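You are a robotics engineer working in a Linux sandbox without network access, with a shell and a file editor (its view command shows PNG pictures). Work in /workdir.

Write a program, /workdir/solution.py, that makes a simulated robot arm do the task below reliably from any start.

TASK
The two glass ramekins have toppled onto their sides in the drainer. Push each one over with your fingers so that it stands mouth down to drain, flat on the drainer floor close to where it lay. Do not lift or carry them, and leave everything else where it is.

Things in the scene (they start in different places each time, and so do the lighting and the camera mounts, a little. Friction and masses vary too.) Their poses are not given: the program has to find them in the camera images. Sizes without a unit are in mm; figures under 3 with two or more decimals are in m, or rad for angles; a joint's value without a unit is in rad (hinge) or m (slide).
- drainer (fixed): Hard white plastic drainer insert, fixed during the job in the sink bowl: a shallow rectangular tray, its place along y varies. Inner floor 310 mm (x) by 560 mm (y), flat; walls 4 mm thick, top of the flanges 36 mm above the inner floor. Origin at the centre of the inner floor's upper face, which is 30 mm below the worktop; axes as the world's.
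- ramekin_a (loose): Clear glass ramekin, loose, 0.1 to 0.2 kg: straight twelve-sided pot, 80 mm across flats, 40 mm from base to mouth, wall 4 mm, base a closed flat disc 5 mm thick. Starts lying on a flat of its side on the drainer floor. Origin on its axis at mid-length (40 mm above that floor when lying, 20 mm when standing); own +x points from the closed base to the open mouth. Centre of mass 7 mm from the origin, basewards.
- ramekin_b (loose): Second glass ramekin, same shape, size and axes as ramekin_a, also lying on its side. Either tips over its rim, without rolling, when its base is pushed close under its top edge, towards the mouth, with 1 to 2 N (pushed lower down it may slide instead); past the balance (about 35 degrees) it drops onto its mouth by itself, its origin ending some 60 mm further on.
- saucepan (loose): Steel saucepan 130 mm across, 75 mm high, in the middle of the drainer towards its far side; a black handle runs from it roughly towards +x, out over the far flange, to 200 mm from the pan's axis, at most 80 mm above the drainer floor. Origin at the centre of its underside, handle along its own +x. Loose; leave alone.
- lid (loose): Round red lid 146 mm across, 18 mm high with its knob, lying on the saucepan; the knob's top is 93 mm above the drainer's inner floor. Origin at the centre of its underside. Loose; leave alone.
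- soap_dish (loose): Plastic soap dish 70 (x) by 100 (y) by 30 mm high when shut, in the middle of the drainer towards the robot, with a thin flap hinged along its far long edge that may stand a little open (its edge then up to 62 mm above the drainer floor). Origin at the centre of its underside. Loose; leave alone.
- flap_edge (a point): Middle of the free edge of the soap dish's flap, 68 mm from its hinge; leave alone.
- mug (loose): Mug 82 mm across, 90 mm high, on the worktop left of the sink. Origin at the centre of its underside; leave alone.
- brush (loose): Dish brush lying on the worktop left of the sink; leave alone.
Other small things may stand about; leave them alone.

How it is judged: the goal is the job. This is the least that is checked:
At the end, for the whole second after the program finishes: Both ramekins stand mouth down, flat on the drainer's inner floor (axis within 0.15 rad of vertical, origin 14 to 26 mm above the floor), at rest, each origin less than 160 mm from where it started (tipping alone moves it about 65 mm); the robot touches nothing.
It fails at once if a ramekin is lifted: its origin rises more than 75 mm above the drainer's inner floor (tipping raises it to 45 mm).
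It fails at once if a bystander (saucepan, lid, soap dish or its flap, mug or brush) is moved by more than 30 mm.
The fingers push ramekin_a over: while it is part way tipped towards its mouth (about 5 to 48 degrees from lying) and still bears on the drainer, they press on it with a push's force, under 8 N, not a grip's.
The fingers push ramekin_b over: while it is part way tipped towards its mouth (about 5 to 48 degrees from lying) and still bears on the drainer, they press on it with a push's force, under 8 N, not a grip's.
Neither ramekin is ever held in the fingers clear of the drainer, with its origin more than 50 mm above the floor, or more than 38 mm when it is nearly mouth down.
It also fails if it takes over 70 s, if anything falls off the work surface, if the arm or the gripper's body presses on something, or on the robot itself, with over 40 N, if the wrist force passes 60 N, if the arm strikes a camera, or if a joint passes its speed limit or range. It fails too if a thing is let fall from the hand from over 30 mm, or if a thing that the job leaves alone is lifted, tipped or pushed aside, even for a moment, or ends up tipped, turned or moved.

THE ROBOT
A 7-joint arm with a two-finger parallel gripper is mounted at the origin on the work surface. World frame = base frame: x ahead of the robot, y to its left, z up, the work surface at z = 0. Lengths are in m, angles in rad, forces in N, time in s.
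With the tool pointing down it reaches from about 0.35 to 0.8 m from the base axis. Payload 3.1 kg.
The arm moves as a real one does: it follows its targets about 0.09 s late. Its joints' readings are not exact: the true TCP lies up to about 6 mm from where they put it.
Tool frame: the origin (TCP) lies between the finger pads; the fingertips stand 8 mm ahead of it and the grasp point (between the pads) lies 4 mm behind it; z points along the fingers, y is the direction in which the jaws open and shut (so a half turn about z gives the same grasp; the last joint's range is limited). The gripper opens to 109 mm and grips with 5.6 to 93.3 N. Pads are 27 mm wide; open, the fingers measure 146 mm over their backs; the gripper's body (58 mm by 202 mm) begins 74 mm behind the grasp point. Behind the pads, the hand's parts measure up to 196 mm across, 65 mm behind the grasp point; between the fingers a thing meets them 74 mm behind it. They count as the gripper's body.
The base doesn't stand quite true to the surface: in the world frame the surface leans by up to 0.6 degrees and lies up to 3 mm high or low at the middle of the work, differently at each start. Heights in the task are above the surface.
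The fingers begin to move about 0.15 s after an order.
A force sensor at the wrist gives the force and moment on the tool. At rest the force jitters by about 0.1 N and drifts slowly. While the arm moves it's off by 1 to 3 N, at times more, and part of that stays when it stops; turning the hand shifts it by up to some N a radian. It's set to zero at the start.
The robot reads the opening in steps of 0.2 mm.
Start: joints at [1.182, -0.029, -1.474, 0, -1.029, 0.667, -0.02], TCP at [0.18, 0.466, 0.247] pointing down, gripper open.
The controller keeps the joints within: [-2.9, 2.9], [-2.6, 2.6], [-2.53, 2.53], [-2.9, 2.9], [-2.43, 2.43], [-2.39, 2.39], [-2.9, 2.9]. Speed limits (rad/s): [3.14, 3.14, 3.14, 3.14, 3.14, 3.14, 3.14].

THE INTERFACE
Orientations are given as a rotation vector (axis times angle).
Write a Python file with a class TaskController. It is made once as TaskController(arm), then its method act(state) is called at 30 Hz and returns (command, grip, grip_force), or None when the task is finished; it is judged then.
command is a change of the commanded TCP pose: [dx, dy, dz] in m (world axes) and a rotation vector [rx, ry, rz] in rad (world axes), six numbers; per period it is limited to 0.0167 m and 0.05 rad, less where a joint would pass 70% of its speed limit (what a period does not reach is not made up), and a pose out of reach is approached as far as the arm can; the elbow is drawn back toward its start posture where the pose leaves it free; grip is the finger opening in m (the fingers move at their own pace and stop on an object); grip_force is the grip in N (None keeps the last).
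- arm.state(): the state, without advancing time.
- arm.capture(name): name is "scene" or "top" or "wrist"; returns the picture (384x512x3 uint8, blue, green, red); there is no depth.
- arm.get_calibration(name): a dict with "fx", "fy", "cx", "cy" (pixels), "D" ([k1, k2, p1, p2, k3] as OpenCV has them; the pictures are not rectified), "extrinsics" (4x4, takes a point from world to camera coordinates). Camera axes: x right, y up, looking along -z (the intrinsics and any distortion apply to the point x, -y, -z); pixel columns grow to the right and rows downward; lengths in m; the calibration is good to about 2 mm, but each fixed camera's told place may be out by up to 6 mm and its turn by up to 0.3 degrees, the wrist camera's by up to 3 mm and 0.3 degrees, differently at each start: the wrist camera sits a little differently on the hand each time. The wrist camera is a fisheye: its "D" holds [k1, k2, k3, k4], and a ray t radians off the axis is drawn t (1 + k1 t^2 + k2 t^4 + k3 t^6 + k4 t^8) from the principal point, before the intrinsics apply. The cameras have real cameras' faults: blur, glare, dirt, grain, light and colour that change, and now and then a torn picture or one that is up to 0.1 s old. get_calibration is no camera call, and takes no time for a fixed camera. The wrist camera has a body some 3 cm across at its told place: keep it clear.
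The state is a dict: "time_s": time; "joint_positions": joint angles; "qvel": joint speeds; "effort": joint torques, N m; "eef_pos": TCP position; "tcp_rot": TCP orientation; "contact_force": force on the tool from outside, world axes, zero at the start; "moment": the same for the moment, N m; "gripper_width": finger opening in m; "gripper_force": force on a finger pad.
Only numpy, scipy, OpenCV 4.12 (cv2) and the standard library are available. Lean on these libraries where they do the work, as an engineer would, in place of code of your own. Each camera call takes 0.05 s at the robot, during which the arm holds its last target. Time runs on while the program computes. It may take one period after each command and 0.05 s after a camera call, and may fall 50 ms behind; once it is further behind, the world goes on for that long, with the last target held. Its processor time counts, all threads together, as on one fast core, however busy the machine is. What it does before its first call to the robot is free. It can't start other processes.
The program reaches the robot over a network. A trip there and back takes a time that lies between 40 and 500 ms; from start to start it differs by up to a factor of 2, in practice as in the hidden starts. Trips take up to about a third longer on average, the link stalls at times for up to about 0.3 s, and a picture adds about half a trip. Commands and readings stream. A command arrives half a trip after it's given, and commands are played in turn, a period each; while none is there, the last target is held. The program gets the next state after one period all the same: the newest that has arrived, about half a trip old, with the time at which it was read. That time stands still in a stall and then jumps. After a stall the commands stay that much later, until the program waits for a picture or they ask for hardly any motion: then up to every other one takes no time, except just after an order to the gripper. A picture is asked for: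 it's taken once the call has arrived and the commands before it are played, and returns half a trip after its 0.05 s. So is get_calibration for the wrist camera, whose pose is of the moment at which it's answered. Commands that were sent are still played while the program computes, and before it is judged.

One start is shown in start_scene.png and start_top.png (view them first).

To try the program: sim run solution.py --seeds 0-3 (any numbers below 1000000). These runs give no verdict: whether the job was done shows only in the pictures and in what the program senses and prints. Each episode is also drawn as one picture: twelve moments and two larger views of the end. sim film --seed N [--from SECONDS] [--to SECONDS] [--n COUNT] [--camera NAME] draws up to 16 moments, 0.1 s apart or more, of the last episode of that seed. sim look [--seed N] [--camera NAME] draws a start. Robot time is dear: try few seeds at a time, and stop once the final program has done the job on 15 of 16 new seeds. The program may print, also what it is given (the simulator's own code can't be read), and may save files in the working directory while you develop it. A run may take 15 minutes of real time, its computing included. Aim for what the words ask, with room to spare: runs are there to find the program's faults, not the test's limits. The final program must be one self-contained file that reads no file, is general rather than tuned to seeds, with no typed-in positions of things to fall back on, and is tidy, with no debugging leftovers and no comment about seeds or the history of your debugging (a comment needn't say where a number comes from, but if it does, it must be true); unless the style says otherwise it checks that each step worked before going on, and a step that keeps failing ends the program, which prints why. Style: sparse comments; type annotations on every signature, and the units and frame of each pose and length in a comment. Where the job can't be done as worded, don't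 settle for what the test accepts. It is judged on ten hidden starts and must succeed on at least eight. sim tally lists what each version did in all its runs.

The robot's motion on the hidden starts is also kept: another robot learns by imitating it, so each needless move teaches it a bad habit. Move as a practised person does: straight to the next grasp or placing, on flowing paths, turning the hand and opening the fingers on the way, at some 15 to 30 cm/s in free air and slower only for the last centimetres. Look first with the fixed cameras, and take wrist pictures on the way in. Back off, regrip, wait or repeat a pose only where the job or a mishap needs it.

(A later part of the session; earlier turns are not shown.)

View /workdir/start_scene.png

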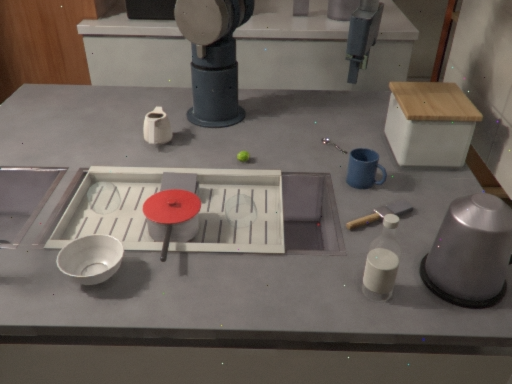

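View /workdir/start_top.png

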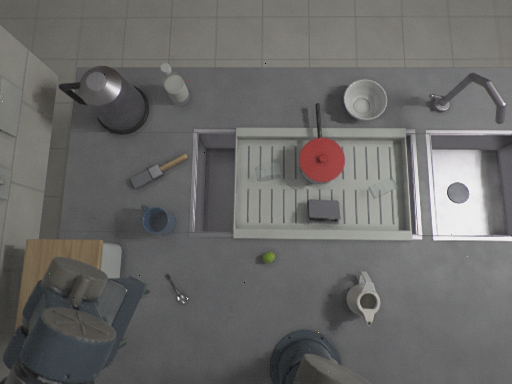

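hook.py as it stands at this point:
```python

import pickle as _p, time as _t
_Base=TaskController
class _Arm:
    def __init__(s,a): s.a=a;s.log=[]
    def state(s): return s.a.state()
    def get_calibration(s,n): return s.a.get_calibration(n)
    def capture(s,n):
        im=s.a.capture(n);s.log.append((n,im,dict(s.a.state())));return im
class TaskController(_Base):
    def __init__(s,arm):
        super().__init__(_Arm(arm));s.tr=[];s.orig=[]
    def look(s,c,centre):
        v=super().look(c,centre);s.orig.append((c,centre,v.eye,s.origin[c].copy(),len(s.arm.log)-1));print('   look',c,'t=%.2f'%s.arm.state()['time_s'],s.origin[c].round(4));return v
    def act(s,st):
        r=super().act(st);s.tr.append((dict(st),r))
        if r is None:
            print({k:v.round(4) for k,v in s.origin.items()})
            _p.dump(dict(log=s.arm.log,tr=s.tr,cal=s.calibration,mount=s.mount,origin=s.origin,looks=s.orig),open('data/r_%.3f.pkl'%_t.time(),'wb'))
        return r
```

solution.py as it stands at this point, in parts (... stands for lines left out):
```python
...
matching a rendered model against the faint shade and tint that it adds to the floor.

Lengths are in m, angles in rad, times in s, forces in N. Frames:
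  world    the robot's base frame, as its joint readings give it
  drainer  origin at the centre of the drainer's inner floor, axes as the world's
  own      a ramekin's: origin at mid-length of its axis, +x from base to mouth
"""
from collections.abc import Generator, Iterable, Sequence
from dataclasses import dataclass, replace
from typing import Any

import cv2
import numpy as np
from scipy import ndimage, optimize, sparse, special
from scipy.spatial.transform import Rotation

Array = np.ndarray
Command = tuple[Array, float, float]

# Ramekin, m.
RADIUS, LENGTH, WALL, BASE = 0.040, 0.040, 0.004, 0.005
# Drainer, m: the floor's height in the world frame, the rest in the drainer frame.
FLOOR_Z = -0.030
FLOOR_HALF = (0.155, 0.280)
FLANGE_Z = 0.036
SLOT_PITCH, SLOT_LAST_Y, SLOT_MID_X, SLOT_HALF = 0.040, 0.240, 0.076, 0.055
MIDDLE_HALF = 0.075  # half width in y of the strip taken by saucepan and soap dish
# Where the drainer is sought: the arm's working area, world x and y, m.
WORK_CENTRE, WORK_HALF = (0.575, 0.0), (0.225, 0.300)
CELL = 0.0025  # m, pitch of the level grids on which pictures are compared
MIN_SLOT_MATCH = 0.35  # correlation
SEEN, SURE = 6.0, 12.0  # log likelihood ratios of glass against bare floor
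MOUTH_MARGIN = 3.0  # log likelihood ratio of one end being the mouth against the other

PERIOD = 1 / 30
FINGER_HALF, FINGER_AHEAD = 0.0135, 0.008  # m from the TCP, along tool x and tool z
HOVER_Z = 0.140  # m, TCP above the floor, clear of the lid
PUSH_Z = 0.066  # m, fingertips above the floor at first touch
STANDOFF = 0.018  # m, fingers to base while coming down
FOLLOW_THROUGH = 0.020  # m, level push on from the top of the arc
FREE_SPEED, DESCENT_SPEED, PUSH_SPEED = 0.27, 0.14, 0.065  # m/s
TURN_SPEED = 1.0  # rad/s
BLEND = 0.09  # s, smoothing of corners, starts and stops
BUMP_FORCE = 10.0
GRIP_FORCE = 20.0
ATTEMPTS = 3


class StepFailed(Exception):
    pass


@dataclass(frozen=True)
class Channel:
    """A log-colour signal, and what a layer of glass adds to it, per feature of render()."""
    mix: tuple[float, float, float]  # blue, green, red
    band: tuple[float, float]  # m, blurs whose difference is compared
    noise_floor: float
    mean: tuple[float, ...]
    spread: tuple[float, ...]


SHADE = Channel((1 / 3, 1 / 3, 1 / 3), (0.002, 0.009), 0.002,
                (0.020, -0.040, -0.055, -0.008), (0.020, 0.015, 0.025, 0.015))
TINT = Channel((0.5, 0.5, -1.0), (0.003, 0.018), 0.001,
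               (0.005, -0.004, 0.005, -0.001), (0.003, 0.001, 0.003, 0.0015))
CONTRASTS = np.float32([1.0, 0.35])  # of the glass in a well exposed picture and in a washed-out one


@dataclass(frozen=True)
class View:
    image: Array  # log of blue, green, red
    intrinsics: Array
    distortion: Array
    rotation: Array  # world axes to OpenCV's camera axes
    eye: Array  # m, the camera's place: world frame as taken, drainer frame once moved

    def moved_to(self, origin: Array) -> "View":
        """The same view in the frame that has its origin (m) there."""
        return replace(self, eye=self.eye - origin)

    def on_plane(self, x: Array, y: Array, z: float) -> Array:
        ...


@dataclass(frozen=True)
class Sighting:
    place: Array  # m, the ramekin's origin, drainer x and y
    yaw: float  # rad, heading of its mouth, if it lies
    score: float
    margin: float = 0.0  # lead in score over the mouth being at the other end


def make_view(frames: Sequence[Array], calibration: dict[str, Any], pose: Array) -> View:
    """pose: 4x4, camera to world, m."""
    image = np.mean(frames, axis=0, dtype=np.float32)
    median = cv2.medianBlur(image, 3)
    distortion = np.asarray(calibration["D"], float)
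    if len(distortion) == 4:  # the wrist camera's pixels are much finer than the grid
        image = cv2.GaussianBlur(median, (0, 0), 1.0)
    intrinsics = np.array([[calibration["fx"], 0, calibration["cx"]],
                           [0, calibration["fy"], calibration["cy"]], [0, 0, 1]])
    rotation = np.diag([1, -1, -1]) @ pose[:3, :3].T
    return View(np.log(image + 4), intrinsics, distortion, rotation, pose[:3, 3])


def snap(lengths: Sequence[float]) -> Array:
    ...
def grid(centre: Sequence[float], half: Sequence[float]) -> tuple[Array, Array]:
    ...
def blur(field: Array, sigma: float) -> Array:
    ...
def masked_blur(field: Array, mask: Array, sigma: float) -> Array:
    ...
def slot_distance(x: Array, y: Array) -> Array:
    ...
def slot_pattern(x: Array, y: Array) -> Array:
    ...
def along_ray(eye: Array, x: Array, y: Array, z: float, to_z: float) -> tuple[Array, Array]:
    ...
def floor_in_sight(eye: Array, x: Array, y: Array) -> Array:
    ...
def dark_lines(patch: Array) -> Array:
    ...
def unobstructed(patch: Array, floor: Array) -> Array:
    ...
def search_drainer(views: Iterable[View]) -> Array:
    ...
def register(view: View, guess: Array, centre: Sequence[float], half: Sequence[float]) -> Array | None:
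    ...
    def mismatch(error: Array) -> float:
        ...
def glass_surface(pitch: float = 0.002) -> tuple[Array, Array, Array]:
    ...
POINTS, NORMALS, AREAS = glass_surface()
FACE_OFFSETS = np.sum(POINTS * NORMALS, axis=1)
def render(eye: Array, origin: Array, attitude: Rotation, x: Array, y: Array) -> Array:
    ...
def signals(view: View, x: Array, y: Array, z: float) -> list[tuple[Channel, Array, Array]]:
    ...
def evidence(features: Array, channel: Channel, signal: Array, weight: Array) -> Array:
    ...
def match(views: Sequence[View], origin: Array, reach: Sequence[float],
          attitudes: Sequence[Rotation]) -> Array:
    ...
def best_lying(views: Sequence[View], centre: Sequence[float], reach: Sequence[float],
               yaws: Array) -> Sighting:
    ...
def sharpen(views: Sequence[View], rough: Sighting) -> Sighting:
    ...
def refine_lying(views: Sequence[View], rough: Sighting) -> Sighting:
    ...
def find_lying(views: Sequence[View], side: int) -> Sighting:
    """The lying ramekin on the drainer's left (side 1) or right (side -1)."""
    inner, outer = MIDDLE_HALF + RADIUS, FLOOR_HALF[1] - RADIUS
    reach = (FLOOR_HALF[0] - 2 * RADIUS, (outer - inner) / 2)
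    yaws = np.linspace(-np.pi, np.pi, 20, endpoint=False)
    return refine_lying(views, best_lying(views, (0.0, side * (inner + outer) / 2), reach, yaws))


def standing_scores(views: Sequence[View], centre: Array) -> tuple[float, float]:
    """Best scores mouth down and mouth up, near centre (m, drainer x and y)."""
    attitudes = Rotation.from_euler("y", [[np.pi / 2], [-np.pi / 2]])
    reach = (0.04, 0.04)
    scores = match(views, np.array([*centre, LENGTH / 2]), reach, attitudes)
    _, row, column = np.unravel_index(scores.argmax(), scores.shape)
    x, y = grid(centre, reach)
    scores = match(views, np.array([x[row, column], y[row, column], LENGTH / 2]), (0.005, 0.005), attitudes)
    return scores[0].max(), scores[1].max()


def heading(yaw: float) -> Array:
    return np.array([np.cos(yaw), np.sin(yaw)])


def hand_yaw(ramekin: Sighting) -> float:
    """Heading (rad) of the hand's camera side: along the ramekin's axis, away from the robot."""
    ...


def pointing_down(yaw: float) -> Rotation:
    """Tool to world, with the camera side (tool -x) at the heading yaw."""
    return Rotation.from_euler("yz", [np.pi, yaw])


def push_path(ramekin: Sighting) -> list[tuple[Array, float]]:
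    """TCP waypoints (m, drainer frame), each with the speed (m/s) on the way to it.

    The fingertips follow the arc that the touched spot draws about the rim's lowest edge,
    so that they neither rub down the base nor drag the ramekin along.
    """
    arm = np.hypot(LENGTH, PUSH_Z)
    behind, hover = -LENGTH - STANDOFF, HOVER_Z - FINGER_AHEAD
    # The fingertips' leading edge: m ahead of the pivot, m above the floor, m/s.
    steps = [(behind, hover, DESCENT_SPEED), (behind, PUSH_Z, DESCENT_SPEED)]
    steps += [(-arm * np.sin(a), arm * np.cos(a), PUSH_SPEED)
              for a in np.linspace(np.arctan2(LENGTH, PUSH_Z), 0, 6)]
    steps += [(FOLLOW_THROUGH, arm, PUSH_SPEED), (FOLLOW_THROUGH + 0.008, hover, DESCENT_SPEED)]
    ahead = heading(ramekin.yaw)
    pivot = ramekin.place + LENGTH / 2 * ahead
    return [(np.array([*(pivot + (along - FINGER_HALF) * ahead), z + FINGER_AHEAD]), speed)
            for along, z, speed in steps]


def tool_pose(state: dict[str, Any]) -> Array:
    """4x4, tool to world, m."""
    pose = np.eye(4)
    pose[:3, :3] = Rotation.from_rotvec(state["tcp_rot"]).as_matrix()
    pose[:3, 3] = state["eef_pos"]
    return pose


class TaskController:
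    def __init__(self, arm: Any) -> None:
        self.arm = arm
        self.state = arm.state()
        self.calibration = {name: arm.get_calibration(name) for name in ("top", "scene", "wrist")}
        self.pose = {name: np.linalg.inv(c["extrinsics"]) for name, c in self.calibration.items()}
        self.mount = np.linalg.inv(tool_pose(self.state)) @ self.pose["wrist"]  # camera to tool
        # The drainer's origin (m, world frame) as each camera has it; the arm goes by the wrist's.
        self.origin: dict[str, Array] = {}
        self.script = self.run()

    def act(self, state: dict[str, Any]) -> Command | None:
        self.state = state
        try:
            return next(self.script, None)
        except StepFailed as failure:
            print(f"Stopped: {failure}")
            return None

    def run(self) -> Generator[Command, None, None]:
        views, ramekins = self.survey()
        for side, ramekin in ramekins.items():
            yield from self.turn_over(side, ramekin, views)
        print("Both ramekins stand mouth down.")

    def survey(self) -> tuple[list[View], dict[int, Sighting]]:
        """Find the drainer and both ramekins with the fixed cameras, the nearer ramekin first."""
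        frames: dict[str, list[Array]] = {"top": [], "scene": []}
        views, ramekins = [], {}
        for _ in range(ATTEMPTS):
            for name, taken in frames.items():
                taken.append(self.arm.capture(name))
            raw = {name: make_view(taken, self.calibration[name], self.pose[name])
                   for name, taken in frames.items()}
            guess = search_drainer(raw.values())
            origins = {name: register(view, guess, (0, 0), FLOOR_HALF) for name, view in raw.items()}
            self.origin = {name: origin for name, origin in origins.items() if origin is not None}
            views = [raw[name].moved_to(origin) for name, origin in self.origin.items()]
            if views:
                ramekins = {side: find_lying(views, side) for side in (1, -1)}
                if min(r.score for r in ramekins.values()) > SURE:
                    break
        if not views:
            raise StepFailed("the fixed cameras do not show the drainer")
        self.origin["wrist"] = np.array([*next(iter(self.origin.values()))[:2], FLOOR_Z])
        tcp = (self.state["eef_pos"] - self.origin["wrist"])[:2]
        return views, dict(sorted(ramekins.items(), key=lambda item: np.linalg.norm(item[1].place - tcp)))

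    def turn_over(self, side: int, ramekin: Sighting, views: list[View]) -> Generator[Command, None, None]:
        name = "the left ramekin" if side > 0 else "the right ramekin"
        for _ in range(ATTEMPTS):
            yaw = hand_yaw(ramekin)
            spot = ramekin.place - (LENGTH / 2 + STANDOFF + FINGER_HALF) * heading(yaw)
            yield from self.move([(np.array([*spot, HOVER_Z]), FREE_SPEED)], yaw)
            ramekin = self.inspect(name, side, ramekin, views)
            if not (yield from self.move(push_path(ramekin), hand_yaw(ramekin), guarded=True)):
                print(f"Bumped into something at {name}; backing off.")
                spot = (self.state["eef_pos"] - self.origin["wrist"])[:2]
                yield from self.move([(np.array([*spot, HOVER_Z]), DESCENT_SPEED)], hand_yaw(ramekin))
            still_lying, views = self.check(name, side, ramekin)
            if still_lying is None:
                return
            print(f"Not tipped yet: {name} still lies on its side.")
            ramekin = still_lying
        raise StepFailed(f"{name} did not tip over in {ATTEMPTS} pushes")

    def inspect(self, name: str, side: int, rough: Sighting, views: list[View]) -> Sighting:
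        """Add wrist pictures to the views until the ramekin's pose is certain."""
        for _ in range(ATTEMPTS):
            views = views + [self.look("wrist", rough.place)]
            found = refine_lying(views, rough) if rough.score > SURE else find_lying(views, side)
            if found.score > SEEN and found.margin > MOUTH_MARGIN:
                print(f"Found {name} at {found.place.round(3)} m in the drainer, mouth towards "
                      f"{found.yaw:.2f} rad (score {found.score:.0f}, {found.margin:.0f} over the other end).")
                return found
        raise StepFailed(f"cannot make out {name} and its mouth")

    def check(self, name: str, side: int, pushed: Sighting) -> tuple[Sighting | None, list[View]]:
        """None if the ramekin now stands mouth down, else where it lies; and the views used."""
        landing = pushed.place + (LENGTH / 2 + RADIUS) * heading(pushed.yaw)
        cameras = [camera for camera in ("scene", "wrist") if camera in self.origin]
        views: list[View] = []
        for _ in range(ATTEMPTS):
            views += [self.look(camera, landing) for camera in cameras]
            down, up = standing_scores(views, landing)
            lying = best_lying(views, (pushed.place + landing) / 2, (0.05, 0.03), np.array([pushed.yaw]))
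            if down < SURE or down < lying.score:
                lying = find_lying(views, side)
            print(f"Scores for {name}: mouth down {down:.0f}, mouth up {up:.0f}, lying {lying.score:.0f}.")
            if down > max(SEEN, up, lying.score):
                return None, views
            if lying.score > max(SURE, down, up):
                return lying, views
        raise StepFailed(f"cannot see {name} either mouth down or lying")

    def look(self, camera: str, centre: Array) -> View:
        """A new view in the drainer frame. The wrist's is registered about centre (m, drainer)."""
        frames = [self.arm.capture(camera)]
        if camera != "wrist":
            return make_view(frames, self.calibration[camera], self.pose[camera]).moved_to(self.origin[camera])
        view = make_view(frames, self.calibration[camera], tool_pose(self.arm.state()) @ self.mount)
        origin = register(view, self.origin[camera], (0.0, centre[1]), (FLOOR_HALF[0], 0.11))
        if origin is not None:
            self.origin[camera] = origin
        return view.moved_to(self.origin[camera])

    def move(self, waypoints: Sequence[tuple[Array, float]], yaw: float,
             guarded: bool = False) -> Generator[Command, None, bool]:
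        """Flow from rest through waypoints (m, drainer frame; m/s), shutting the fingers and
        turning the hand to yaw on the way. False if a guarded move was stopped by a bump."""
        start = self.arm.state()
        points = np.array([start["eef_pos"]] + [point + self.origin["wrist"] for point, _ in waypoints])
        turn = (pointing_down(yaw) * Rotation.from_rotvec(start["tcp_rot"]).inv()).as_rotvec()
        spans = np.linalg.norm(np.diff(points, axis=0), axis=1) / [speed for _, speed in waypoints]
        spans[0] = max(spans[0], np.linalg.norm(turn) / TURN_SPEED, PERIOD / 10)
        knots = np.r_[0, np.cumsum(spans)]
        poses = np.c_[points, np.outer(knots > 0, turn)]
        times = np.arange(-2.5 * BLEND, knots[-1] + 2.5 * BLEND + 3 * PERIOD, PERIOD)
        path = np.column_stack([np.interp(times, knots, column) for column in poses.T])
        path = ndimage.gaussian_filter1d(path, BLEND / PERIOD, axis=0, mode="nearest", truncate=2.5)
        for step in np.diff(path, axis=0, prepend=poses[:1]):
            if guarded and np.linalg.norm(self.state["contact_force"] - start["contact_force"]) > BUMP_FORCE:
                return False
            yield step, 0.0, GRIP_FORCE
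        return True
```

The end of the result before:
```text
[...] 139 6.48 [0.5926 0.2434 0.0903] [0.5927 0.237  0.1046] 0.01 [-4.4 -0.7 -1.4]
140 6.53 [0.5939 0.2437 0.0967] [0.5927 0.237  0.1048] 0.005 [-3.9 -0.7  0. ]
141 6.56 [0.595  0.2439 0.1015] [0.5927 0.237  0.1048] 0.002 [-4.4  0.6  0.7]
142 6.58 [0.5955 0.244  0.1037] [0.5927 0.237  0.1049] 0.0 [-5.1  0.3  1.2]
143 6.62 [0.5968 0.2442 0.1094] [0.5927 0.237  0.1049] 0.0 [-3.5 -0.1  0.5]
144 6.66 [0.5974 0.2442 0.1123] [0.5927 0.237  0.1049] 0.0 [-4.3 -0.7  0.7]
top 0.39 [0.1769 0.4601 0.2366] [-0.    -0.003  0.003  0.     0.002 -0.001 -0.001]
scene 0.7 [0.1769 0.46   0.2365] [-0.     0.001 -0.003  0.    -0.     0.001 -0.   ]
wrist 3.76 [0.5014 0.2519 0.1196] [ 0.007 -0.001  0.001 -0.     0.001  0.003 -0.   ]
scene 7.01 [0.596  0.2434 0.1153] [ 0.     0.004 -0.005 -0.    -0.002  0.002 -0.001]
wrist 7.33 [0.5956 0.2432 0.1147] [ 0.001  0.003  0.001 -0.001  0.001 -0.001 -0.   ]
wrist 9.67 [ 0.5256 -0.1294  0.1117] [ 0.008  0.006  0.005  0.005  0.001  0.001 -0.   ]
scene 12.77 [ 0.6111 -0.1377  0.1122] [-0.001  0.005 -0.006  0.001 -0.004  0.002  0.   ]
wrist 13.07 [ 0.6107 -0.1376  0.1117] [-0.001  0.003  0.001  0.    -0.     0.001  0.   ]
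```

```bash
cd /workdir; python3 - <<'E'
s=open('solution.py').read()
a=s.index('def push_path');b=s.index('def tool_pose')
s=s[:a]+'''def viewpoint(ramekin: Sighting) -> Waypoint:
    """Where the wrist camera looks down on the ramekin from, with the fingers just short of it."""
    yaw = hand_yaw(ramekin)
    spot = ramekin.place - (LENGTH / 2 + STANDOFF + FINGER_HALF) * heading(yaw)
    return Waypoint(np.array([*spot, HOVER_Z]), yaw, FREE_SPEED)


def push_path(ramekin: Sighting) -> list[Waypoint]:
    """Down behind the base, push, and up again.

    The fingertips follow the arc that the touched spot draws about the rim's lowest edge,
    so that they neither rub down the base nor drag the ramekin along.
    """
    lever = np.hypot(LENGTH, PUSH_Z)
    behind = -LENGTH - STANDOFF
    # The fingertips' leading edge: m ahead of that pivot, m above the floor, m/s.
    steps = [(behind, 2 * RADIUS + 0.025, DESCENT_SPEED), (behind, PUSH_Z, DESCENT_SPEED)]
    steps += [(-lever * np.sin(angle), lever * np.cos(angle), PUSH_SPEED)
              for angle in np.linspace(np.arctan2(LENGTH, PUSH_Z), 0, 6)]
    steps += [(FOLLOW_THROUGH, lever, PUSH_SPEED),
              (FOLLOW_THROUGH + 0.008, HOVER_Z - FINGER_AHEAD, DESCENT_SPEED)]
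    ahead = heading(ramekin.yaw)
    pivot = ramekin.place + LENGTH / 2 * ahead
    return [Waypoint(np.array([*(pivot + (along - FINGER_HALF) * ahead), z + FINGER_AHEAD]),
                     hand_yaw(ramekin), speed) for along, z, speed in steps]


'''+s[b:]
s=s.replace('''def make_view(''','''@dataclass(frozen=True)
class Waypoint:
    place: Array  # m, TCP, drainer frame
    yaw: float  # rad, see pointing_down()
    speed: float  # m/s on the way there


def make_view(''',1)
a=s.index('    def run(self)')
s=s[:a]+'''    def run(self) -> Generator[Command, None, None]:
        self.survey()
        pushes: Counter[int] = Counter()
        yield from self.move([viewpoint(next(iter(self.lying.values())))])
        while self.lying:
            side = next(iter(self.lying))
            if pushes[side] == ATTEMPTS:
                raise StepFailed(f"{NAMES[side]} did not tip over in {ATTEMPTS} pushes")
            pushes[side] += 1
            ramekin = self.inspect(side, self.lying.pop(side))
            onward = [viewpoint(other) for other in self.lying.values()]
            if not (yield from self.move(push_path(ramekin) + onward, guarded=True)):
                print(f"Bumped into something near {NAMES[side]}; backing off.")
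                spot = (self.arm.state()["eef_pos"] - self.origin["wrist"])[:2]
                yield from self.move([Waypoint(np.array([*spot, HOVER_Z]), hand_yaw(ramekin), DESCENT_SPEED),
                                      *onward])
            # The arm hides from the top camera whatever is under the hand.
            self.check(side, ramekin, ("top" if onward else "wrist", "scene"))
            if side in self.lying and not onward:
                yield from self.move([viewpoint(self.lying[side])])

    def survey(self) -> None:
        """Find the drainer and both ramekins with the fixed cameras."""
        frames: Frames = defaultdict(list)
        for _ in range(ATTEMPTS):
            raw = {camera: self.take(camera, frames) for camera in ("top", "scene")}
            guess = search_drainer(raw.values())
            origins = {camera: register(view, guess, (0, 0), FLOOR_HALF) for camera, view in raw.items()}
            self.origin = {camera: origin for camera, origin in origins.items() if origin is not None}
            if not self.origin:
                continue
            views = [raw[camera].moved_to(origin) for camera, origin in self.origin.items()]
            self.views = dict.fromkeys(NAMES, views)
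            self.lying = {side: find_lying(views, side) for side in NAMES}
            if all(r.score > SURE and r.margin > 2 * MOUTH_MARGIN for r in self.lying.values()):
                break
        if not self.origin:
            raise StepFailed("the fixed cameras do not show the drainer")
        self.origin["wrist"] = np.array([*np.mean(list(self.origin.values()), axis=0)[:2], FLOOR_Z])

    def inspect(self, side: int, rough: Sighting) -> Sighting:
        """The ramekin's pose from the earlier views and wrist pictures together."""
        frames: Frames = defaultdict(list)
        for _ in range(2 * ATTEMPTS):
            views = [*self.views[side], self.look("wrist", frames, rough.place)]
            found = refine_lying(views, rough) if rough.score > SURE else find_lying(views, side)
            if found.score > SEEN and found.margin > MOUTH_MARGIN:
                print(f"Found {NAMES[side]} at {found.place.round(3)} m in the drainer, mouth towards "
                      f"{heading(found.yaw).round(2)} (score {found.score:.0f}, margin {found.margin:.0f}).")
                return found
        raise StepFailed(f"cannot make out {NAMES[side]} and which end its mouth is")

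    def check(self, side: int, pushed: Sighting, cameras: Sequence[str]) -> None:
        """See what the push did; a ramekin that still lies goes back on the list."""
        landing = pushed.place + (LENGTH / 2 + RADIUS) * heading(pushed.yaw)
        frames: Frames = defaultdict(list)
        latest: dict[str, View] = {}
        down, up, lying = -np.inf, -np.inf, replace(pushed, score=-np.inf)
        for camera in [camera for camera in cameras if camera in self.origin] * 2:
            latest[camera] = self.look(camera, frames, landing)
            views = list(latest.values())
            down, up = standing_scores(views, landing)
            lying = best_lying(views, (pushed.place + landing) / 2, (0.05, 0.03),
                               pushed.yaw + np.array([-0.3, 0.0, 0.3]))
            if down > max(lying.score, 0) + SEEN and down > up - SEEN:
                break
        scores = f"(scores: mouth down {down:.0f}, mouth up {up:.0f}, lying {lying.score:.0f})"
        if up > max(down, lying.score, 0) + SURE:
            raise StepFailed(f"{NAMES[side]} stands mouth up, which a push cannot mend {scores}")
        if down > max(lying.score, SEEN):
            print(f"Checked {NAMES[side]}: mouth down {scores}.")
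            return
        views = list(latest.values())
        lying = find_lying(views, side)
        if lying.score > max(down, SEEN):
            print(f"Checked {NAMES[side]}: still on its side {scores}.")
            self.lying[side], self.views[side] = lying, views
        else:
            print(f"Checked {NAMES[side]}: no longer lying, but too faint to see it stand {scores}.")

    def take(self, camera: str, frames: Frames) -> View:
        """Add a picture to frames, all taken from one place, and view their mean (world frame)."""
        frames[camera].append(self.arm.capture(camera))
        pose = tool_pose(self.arm.state()) @ self.mount if camera == "wrist" else self.pose[camera]
        return make_view(frames[camera], self.calibration[camera], pose)

    def look(self, camera: str, frames: Frames, centre: Array) -> View:
        """As take(), in the drainer frame. A wrist view is registered near centre (m, drainer)."""
        view = self.take(camera, frames)
        if camera == "wrist":
            origin = register(view, self.origin[camera], (0.0, centre[1]), (FLOOR_HALF[0], 0.11))
            if origin is not None:
                self.origin[camera] = origin
        return view.moved_to(self.origin[camera])

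    def move(self, waypoints: Sequence[Waypoint], guarded: bool = False) -> Generator[Command, None, bool]:
        """Flow from rest through waypoints with the fingers shut; False if guarded and bumped."""
        start = self.arm.state()
        undo = Rotation.from_rotvec(start["tcp_rot"]).inv()
        # Each pose: TCP (m, world frame), and the turn since the start (rotation vector, world axes).
        poses = np.array([[*start["eef_pos"], 0, 0, 0]] + [
            [*(w.place + self.origin["wrist"]), *(pointing_down(w.yaw) * undo).as_rotvec()] for w in waypoints])
        legs = np.diff(poses, axis=0)
        spans = np.maximum(np.linalg.norm(legs[:, :3], axis=1) / [w.speed for w in waypoints],
                           np.linalg.norm(legs[:, 3:], axis=1) / TURN_SPEED)
        knots = np.r_[0, np.cumsum(spans)]
        times = np.arange(-2.5 * BLEND, knots[-1] + 2.5 * BLEND + SETTLE, PERIOD)
        path = np.column_stack([np.interp(times, knots, column) for column in poses.T])
        path = ndimage.gaussian_filter1d(path, BLEND / PERIOD, axis=0, mode="nearest", truncate=2.5)
        for step in np.diff(path, axis=0, prepend=poses[:1]):
            if guarded and np.linalg.norm(self.state["contact_force"] - start["contact_force"]) > BUMP_FORCE:
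                return False
            yield step, 0.0, GRIP_FORCE
        return True
'''
s=s.replace("        self.script = self.run()","""        # By side: the ramekins yet to push, in order, and the views that show them.
        self.lying: dict[int, Sighting] = {}
        self.views: dict[int, list[View]] = {}
        self.script = self.run()""")
s=s.replace("from collections.abc","from collections import Counter, defaultdict\nfrom collections.abc")
s=s.replace("Command = tuple[Array, float, float]\n","Command = tuple[Array, float, float]\nFrames = dict[str, list[Array]]  # pictures by camera\n\nNAMES = {1: \"the left ramekin\", -1: \"the right ramekin\"}  # by side, the sign of drainer y\n")
s=s.replace("BUMP_FORCE = 10.0","SETTLE = 0.10  # s, for the arm to catch up before a picture\nBUMP_FORCE = 15.0")
open('solution.py','w').write(s)
s=open('hook.py').read()
s=s.replace("def look(s,c,centre)","def look(s,c,fr,centre)").replace("look(c,centre)","look(c,fr,centre)")
open('hook.py','w').write(s)
E
cat solution.py hook.py > dev.py; sim run dev.py --seeds 0,11,29,36
```

```text
seed 0: ran (14.93 s, 1.77 s of it while the program computed)
  peaks (forces smoothed over 0.04 s; joint_speed as a share of its limit): {'wrist_N': 2.31, 'joint_speed': 0.32}
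  printed:
       look wrist t=3.96 [ 0.5753 -0.0291 -0.0239]
    Found the left ramekin at [0.026 0.195] m in the drainer, mouth towards [ 0.88 -0.47] (score 21, margin 11).
       look top t=8.52 [ 0.5743 -0.0304 -0.0282]
    Checked the left ramekin: mouth down (scores: mouth down 13, mouth up 16, lying 3).
       look wrist t=8.79 [ 0.5741 -0.0348 -0.0272]
    Found the right ramekin at [ 0.003 -0.16 ] m in the drainer, mouth towards [0.98 0.21] (score 44, margin 26).
       look wrist t=11.91 [ 0.5754 -0.0357 -0.0264]
       look scene t=12.24 [ 0.5626 -0.0305 -0.023 ]
       look wrist t=12.61 [ 0.5742 -0.0355 -0.0269]
       look scene t=12.97 [ 0.5626 -0.0305 -0.023 ]
    Checked the right ramekin: no longer lying, but too faint to see it stand (scores: mouth down 3, mouth up 3, lying 0).
    {'top': array([ 0.5743, -0.0304, -0.0282]), 'scene': array([ 0.5626, -0.0305, -0.023 ]), 'wrist': array([ 0.5742, -0.0355, -0.0269])}
seed 11: ran (14.68 s, 1.62 s of it while the program computed)
  peaks (forces smoothed over 0.04 s; joint_speed as a share of its limit): {'wrist_N': 2.38, 'joint_speed': 0.23}
  printed:
       look wrist t=5.02 [ 0.5734  0.0022 -0.0298]
    Found the left ramekin at [-0.03   0.197] m in the drainer, mouth towards [ 0.95 -0.32] (score 48, margin 16).
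       look top t=9.47 [ 5.637e-01 -3.000e-04 -3.250e-02]
       look scene t=9.78 [ 0.5677 -0.0051 -0.031 ]
    Checked the left ramekin: mouth down (scores: mouth down 15, mouth up 11, lying 4).
       look wrist t=10.15 [ 0.5733 -0.0043 -0.0297]
    Found the right ramekin at [ 0.034 -0.172] m in the drainer, mouth towards [1.   0.02] (score 47, margin 19).
       look wrist t=13.24 [ 0.5714 -0.005  -0.0294]
    Checked the right ramekin: mouth down (scores: mouth down 15, mouth up 14, lying 7).
    {'top': array([ 5.637e-01, -3.000e-04, -3.250e-02]), 'scene': array([ 0.5677, -0.0051, -0.031 ]), 'wrist': array([ 0.5714, -0.005 , -0.0294])}
seed 29: ran (17.28 s, 2.75 s of it while the program computed)
  peaks (forces smoothed over 0.04 s; joint_speed as a share of its limit): {'wrist_N': 2.37, 'joint_speed': 0.18}
  printed:
       look wrist t=7.28 [ 0.5753  0.0036 -0.0247]
    Found the left ramekin at [-0.031  0.155] m in the drainer, mouth towards [0.99 0.11] (score 24, margin 15).
       look top t=11.92 [ 0.5697  0.0018 -0.0306]
    Checked the left ramekin: mouth down (scores: mouth down 8, mouth up 8, lying -0).
       look wrist t=12.30 [ 0.5742 -0.0006 -0.0228]
    Found the right ramekin at [-0.04  -0.188] m in the drainer, mouth towards [ 0.99 -0.12] (score 12, margin 8).
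       look wrist t=15.81 [ 0.5731 -0.002  -0.0225]
    Checked the right ramekin: mouth down (scores: mouth down 8, mouth up 8, lying 2).
    {'top': array([ 0.5697,  0.0018, -0.0306]), 'scene': array([ 0.5775, -0.0016, -0.0294]), 'wrist': array([ 0.5731, -0.002 , -0.0225])}
seed 36: ran (16.42 s, 2.38 s of it while the program computed)
  peaks (forces smoothed over 0.04 s; joint_speed as a share of its limit): {'wrist_N': 5.39, 'joint_speed': 0.25}
  printed:
       look wrist t=6.83 [ 0.5777 -0.0136 -0.0257]
    Found the left ramekin at [0.015 0.178] m in the drainer, mouth towards [ 1.  -0.1] (score 69, margin 22).
       look top t=11.45 [ 0.5675 -0.0166 -0.027 ]
    Checked the left ramekin: mouth down (scores: mouth down 18, mouth up 19, lying 9).
       look wrist t=11.77 [ 0.5768 -0.0171 -0.0264]
    Found the right ramekin at [-0.021 -0.194] m in the drainer, mouth towards [0.94 0.34] (score 35, margin 6).
       look wrist t=14.97 [ 0.5767 -0.0177 -0.0269]
    Checked the right ramekin: mouth down (scores: mouth down 9, mouth up 10, lying 2).
    {'top': array([ 0.5675, -0.0166, -0.027 ]), 'scene': array([ 0.5674, -0.008 , -0.0306]), 'wrist': array([ 0.5767, -0.0177, -0.0269])}
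seed 0 drawn, picture: /workdir/pics/film_9_0.png
seed 11 drawn, picture: /workdir/pics/film_9_11.png
seed 29 drawn, picture: /workdir/pics/film_9_29.png
seed 36 drawn, picture: /workdir/pics/film_9_36.png
4 run
```

```bash
cd /workdir; cat > ends.py <<'E'
import sys,cv2,numpy as np
rows=[]
for f in sys.argv[1:]:
    im=cv2.imread(f)[675:]
    a=im[40:300,150:450];b=im[140:300,780:1100];b=cv2.resize(b,(520,260),interpolation=cv2.INTER_CUBIC)
    t=np.hstack([a,b]).astype(float);t=((t-90)*1.7).clip(0,255).astype(np.uint8)
    cv2.putText(t,f.split('_')[-1][:-4],(4,20),0,.7,(0,255,255),2);rows.append(t)
if len(rows)%2: rows.append(0*rows[0])
cv2.imwrite('z.png',np.vstack([np.hstack(rows[i:i+2]) for i in range(0,len(rows),2)]))
E
python3 ends.py pics/film_9_*.png;  python3 -c "
import pickle,glob,cv2,numpy as np
rows=[]
for f in sorted(glob.glob('data/r_*'))[2:]:
    d=pickle.load(open(f,'rb'));ims=[x[1][:280] for x in d['log'] if x[0]=='wrist'][:3];rows.append(np.hstack(ims))
cv2.imwrite('z1.png',np.vstack(rows))"
```

View /workdir/z.png

View /workdir/z1.png

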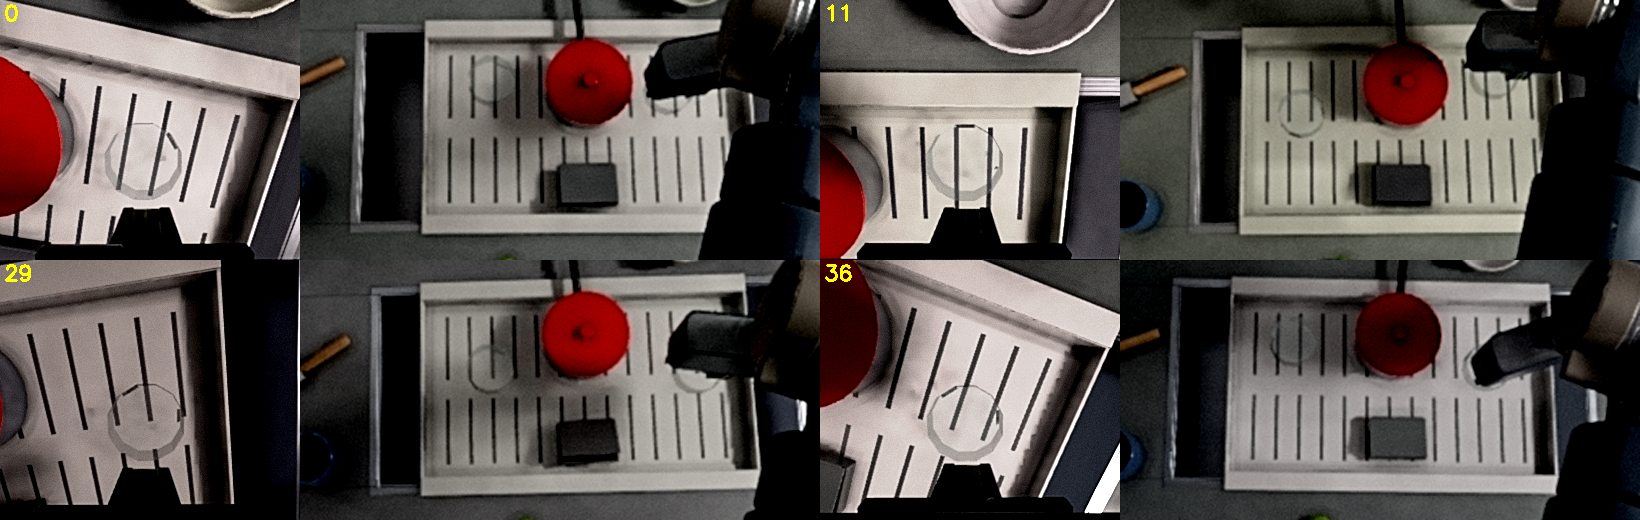

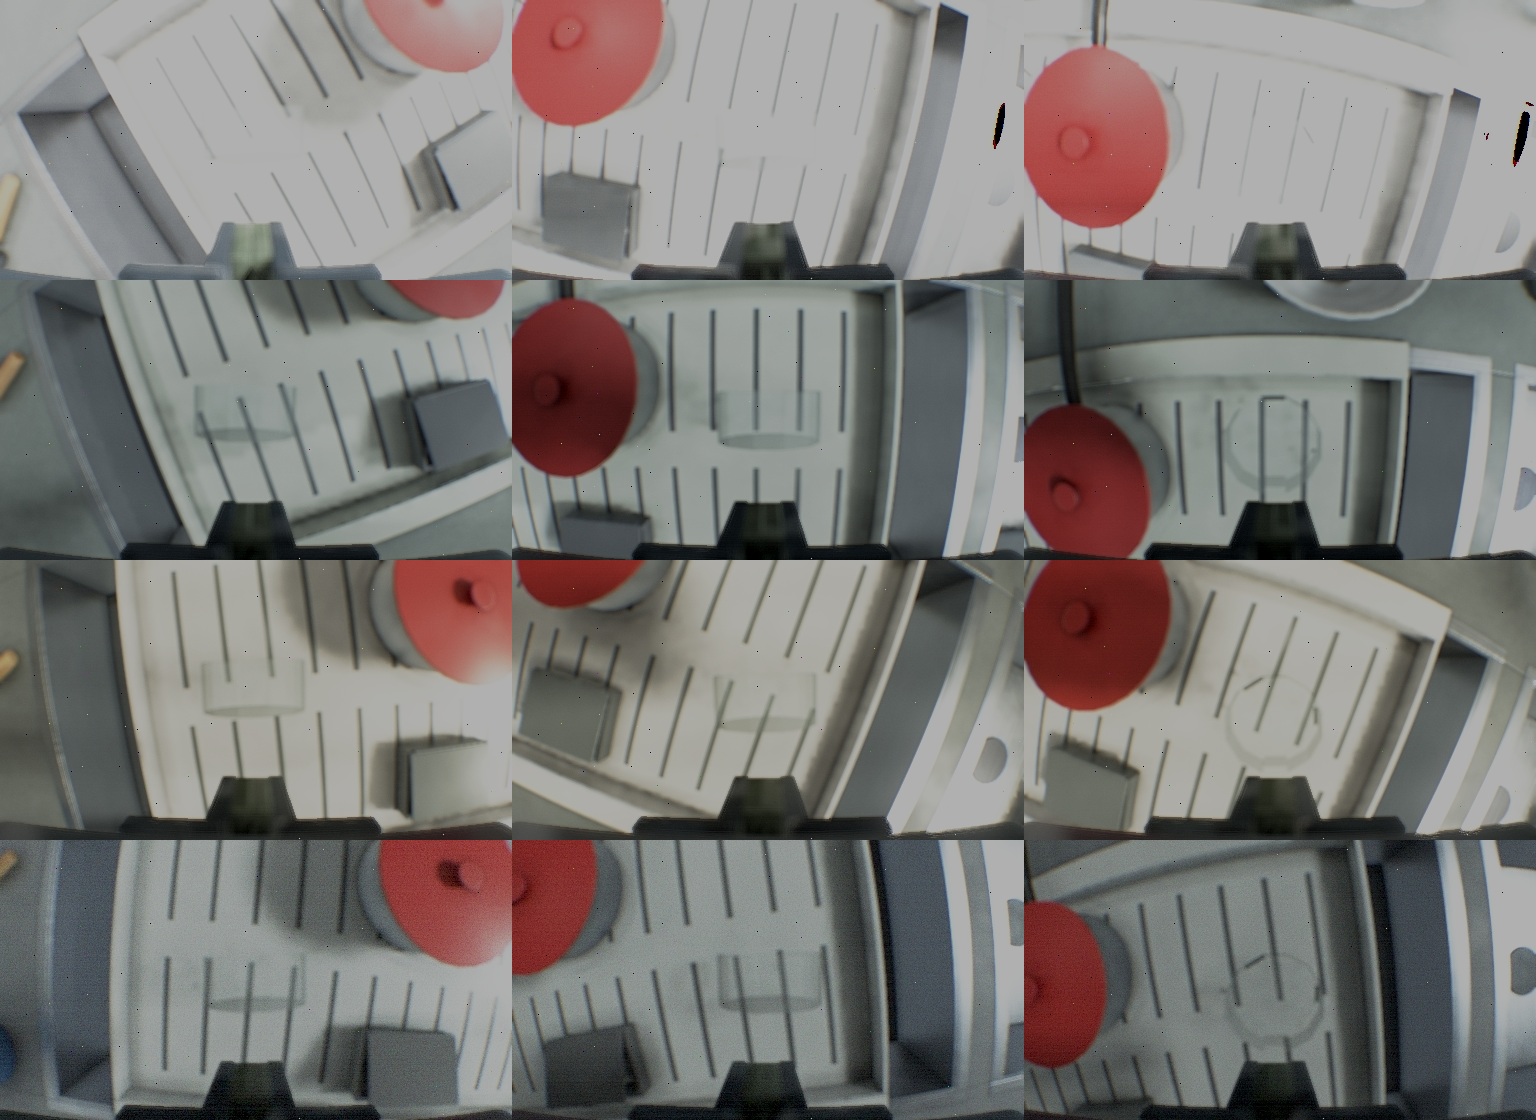

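```bash
cd /workdir; cat > plot.py <<'E'
import pickle,glob,sys,numpy as np,cv2
fs=sorted(glob.glob('data/r_*'))[-int(sys.argv[1]):];rows=[]
for f in fs:
    d=pickle.load(open(f,'rb'));im=np.full((240,1600,3),255,np.uint8)
    t=np.array([s['time_s'] for s,_ in d['tr']]);F=np.array([s['contact_force'] for s,_ in d['tr']]);P=np.array([s['eef_pos'] for s,_ in d['tr']])
    c=np.array([np.linalg.norm(r[0][:3])*30 if r else 0 for _,r in d['tr']])
    for v,col in ((120-F[:,0]*12,(0,0,255)),(120-F[:,1]*12,(0,160,0)),(120-F[:,2]*12,(255,0,0)),(238-P[:,2]*900,(0,0,0)),(238-c*500,(160,160,160))):
        cv2.polylines(im,[np.c_[t*90,v].astype(np.int32)],False,col)
    for k in range(18): cv2.putText(im,str(k),(k*90,10),0,.4,(0,0,0))
    rows.append(im)
cv2.imwrite('z.png',np.vstack(rows))
E
python3 plot.py 4
```

View /workdir/z.png

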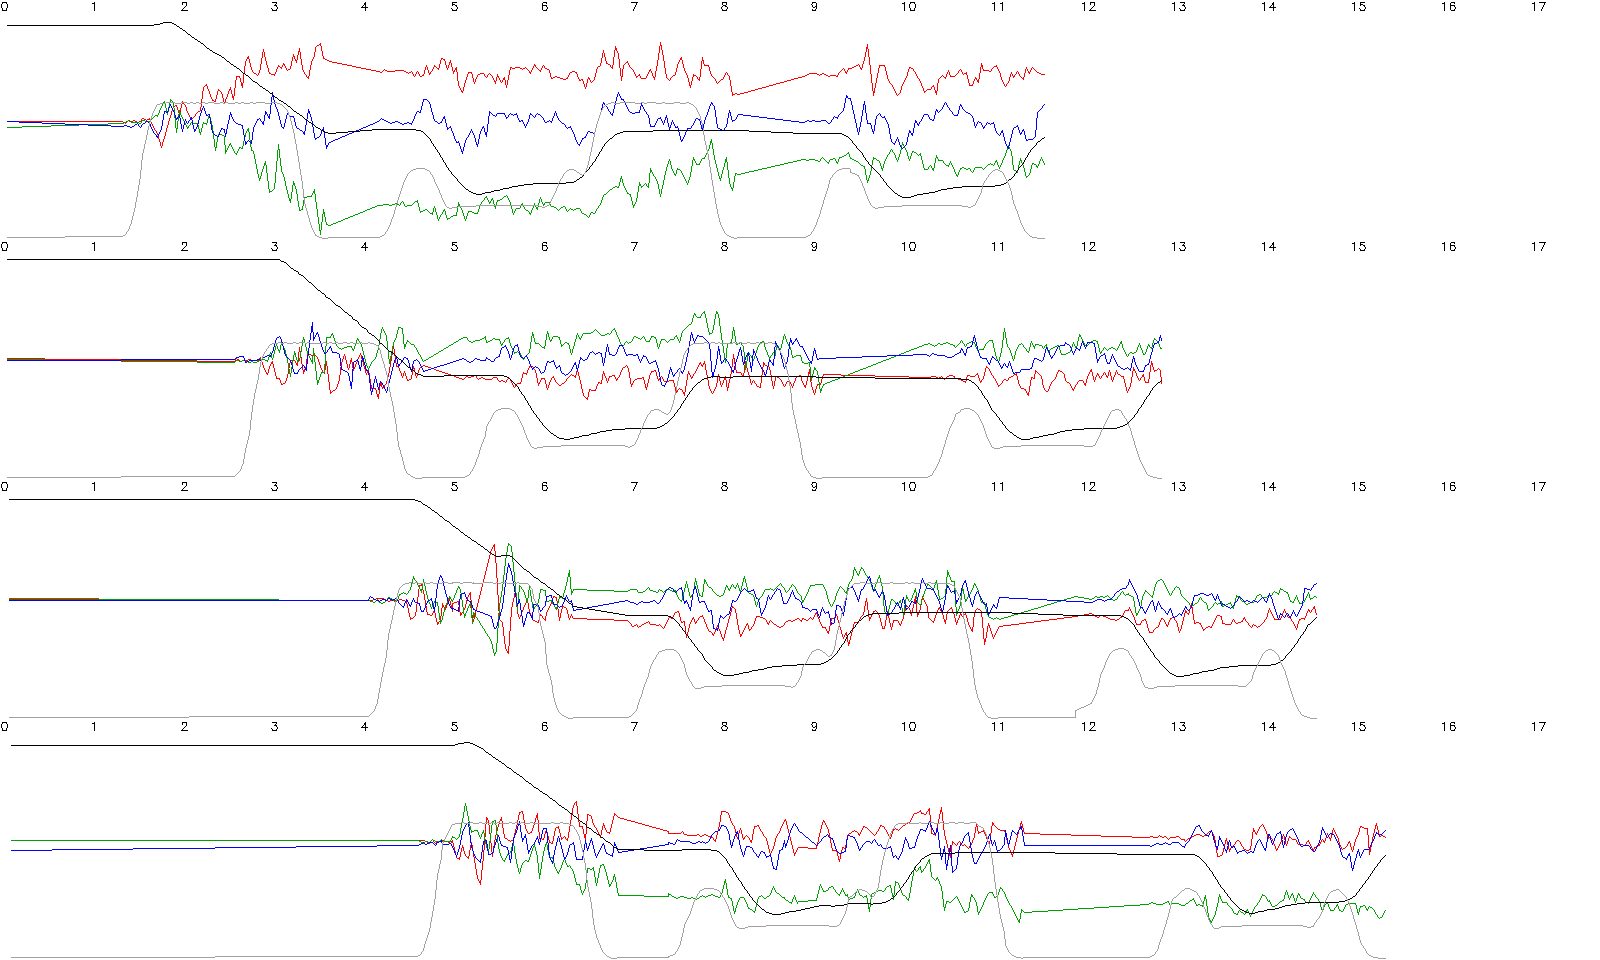

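```bash
cd /workdir; python3 - <<'E'
s=open('solution.py').read()
a=s.index('def standing_scores');b=s.index('def heading')
s=s[:a]+'''def find_standing(views: Sequence[View], centre: Array) -> Sighting:
    """The likeliest standing ramekin near centre (m, drainer x and y), either way up."""
    down_and_up = Rotation.from_euler("y", [[np.pi / 2], [-np.pi / 2]])
    for reach in ((0.04, 0.04), (0.005, 0.005)):
        scores = match(views, np.array([*centre, LENGTH / 2]), reach, down_and_up)
        _, row, column = np.unravel_index(scores.argmax(), scores.shape)
        centre = np.array([along[row, column] for along in grid(centre, reach)])
    return Sighting(centre, 0.0, scores.max(), scores[0].max() - scores[1].max())


'''+s[b:]
a=s.index('    def check(');b=s.index('    def take(')
s=s[:a]+'''    def check(self, side: int, pushed: Sighting, cameras: Sequence[str]) -> None:
        """See what the push did; a ramekin that still lies goes back on the list."""
        landing = pushed.place + (LENGTH / 2 + RADIUS) * heading(pushed.yaw)
        frames: Frames = defaultdict(list)
        latest: dict[str, View] = {}
        for camera in [camera for camera in cameras if camera in self.origin] * 2:
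            latest[camera] = self.look(camera, frames, landing)
            views = list(latest.values())
            standing = find_standing(views, landing)
            lying = best_lying(views, (pushed.place + landing) / 2, (0.05, 0.03),
                               pushed.yaw + np.array([-0.3, 0.0, 0.3]))
            if standing.score > max(lying.score, 0) + SEEN:
                break
        else:
            lying = find_lying(views, side)
        if standing.score > max(lying.score, SEEN):
            if standing.margin < -SURE:
                raise StepFailed(f"{NAMES[side]} stands mouth up, which a push cannot mend")
            print(f"Checked {NAMES[side]}: it stands {np.linalg.norm(standing.place - pushed.place):.3f} m on "
                  f"(score {standing.score:.0f}, against {lying.score:.0f} for lying).")
        elif lying.score > SEEN:
            print(f"Checked {NAMES[side]}: it still lies on its side (score {lying.score:.0f}).")
            self.lying[side], self.views[side] = lying, views
        else:
            print(f"Checked {NAMES[side]}: it is no longer seen lying, but too faint to be seen standing.")

'''+s[b:]
s=s.replace('''            views = [raw[camera].moved_to(origin) for camera, origin in self.origin.items()]
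            self.views = dict.fromkeys(NAMES, views)
            self.lying = {side: find_lying(views, side) for side in NAMES}
            if all(r.score > SURE and r.margin > 2 * MOUTH_MARGIN for r in self.lying.values()):
                break
''','''            views = [raw[camera].moved_to(origin) for camera, origin in self.origin.items()]
            for side in doubtful:
                self.lying[side], self.views[side] = find_lying(views, side), views
            doubtful = [side for side, found in self.lying.items()
                        if found.score < SURE or found.margin < MOUTH_MARGIN]
            if not doubtful:
                break
''').replace('''        frames: Frames = defaultdict(list)
        for _ in range(ATTEMPTS):
            raw''','''        frames: Frames = defaultdict(list)
        doubtful = list(NAMES)
        for _ in range(ATTEMPTS):
            raw''')
s=s.replace("margin: float = 0.0  # lead in score over the mouth being at the other end","margin: float = 0.0  # lead in score over the mouth being at the other end (standing: on top)")
s=s.replace("PUSH_Z = 0.066","PUSH_Z = 0.065")
open('solution.py','w').write(s)
E
cat > fault.py <<'E'

_pp=push_path;_n=[0]
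def push_path(r):
    dz=DZ[min(_n[0],len(DZ)-1)];_n[0]+=1;print('   dz',dz)
    return [replace(w,place=w.place+[0,0,dz]) for w in _pp(r)]
E
(cat solution.py hook.py fault.py; echo "DZ=[-0.010,0.007,0]") > dev.py; sim run dev.py --seeds 2-4 | grep -v "look\|'top'"
(cat solution.py hook.py fault.py; echo "DZ=[0.025,0.025,0]") > dev2.py; sim run dev2.py --seeds 5 | grep -v "'top'"
```

```text
seed 2: ran (13.28 s, 0.98 s of it while the program computed)
  peaks (forces smoothed over 0.04 s; joint_speed as a share of its limit): {'wrist_N': 2.35, 'joint_speed': 0.17}
  printed:
    Found the left ramekin at [0.005 0.187] m in the drainer, mouth towards [ 0.95 -0.31] (score 51, margin 18).
       dz -0.01
    Checked the left ramekin: it stands 0.066 m on (score 12, against 3 for lying).
    Found the right ramekin at [-0.019 -0.171] m in the drainer, mouth towards [ 0.92 -0.4 ] (score 53, margin 25).
       dz 0.007
    Checked the right ramekin: it stands 0.061 m on (score 18, against 6 for lying).
seed 3: ran (13.24 s, 0.9 s of it while the program computed)
  peaks (forces smoothed over 0.04 s; joint_speed as a share of its limit): {'wrist_N': 4.32, 'joint_speed': 0.18}
  printed:
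    Found the left ramekin at [-0.034  0.175] m in the drainer, mouth towards [1.   0.01] (score 59, margin 14).
       dz -0.01
    Checked the left ramekin: it stands 0.067 m on (score 17, against 6 for lying).
    Found the right ramekin at [ 0.018 -0.193] m in the drainer, mouth towards [ 0.95 -0.33] (score 48, margin 15).
       dz 0.007
    Checked the right ramekin: it stands 0.062 m on (score 14, against 4 for lying).
seed 4: ran (13.59 s, 0.92 s of it while the program computed)
  peaks (forces smoothed over 0.04 s; joint_speed as a share of its limit): {'wrist_N': 2.51, 'joint_speed': 0.17}
  printed:
    Found the left ramekin at [0.008 0.172] m in the drainer, mouth towards [ 1.   -0.02] (score 78, margin 16).
       dz -0.01
    Checked the left ramekin: it stands 0.065 m on (score 24, against 6 for lying).
    Found the right ramekin at [ 0.027 -0.175] m in the drainer, mouth towards [ 0.95 -0.31] (score 65, margin 32).
       dz 0.007
    Checked the right ramekin: it stands 0.062 m on (score 15, against 4 for lying).
seed 2 drawn, picture: /workdir/pics/film_12_2.png
seed 3 drawn, picture: /workdir/pics/film_12_3.png
seed 4 drawn, picture: /workdir/pics/film_12_4.png
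3 run
seed 5: ran (23.91 s, 2.41 s of it while the program computed)
  peaks (forces smoothed over 0.04 s; joint_speed as a share of its limit): {'wrist_N': 2.56, 'joint_speed': 0.2}
  printed:
       look wrist t=3.58 [ 0.5779  0.0452 -0.0279]
    Found the left ramekin at [-0.037  0.171] m in the drainer, mouth towards [ 0.92 -0.4 ] (score 31, margin 15).
       dz 0.025
       look top t=7.64 [ 0.5686  0.0438 -0.0358]
       look scene t=7.92 [ 0.5698  0.0401 -0.0298]
       look top t=8.25 [ 0.5686  0.0438 -0.0358]
       look scene t=8.57 [ 0.5698  0.0401 -0.0298]
    Checked the left ramekin: it still lies on its side (score 21).
       look wrist t=9.19 [ 0.5784  0.0409 -0.0317]
    Found the right ramekin at [-0.037 -0.156] m in the drainer, mouth towards [ 0.96 -0.29] (score 37, margin 23).
       dz 0.025
       look top t=13.44 [ 0.5686  0.0438 -0.0358]
       look scene t=13.69 [ 0.5698  0.0401 -0.0298]
       look top t=14.02 [ 0.5686  0.0438 -0.0358]
       look scene t=14.33 [ 0.5698  0.0401 -0.0298]
    Checked the right ramekin: it still lies on its side (score 26).
       look wrist t=14.96 [ 0.577   0.0445 -0.0287]
    Found the left ramekin at [-0.038  0.171] m in the drainer, mouth towards [ 0.92 -0.39] (score 31, margin 19).
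       dz 0
       look top t=19.18 [ 0.5686  0.0438 -0.0358]
    Checked the left ramekin: it stands 0.064 m on (score 14, against 3 for lying).
       look wrist t=19.41 [ 0.5776  0.0416 -0.0329]
    Found the right ramekin at [-0.037 -0.156] m in the drainer, mouth towards [ 0.96 -0.29] (score 38, margin 24).
       dz 0
       look wrist t=22.48 [ 0.5779  0.0397 -0.0321]
    Checked the right ramekin: it stands 0.059 m on (score 11, against 3 for lying).
seed 5 drawn, picture: /workdir/pics/film_13_5.png
1 run
```

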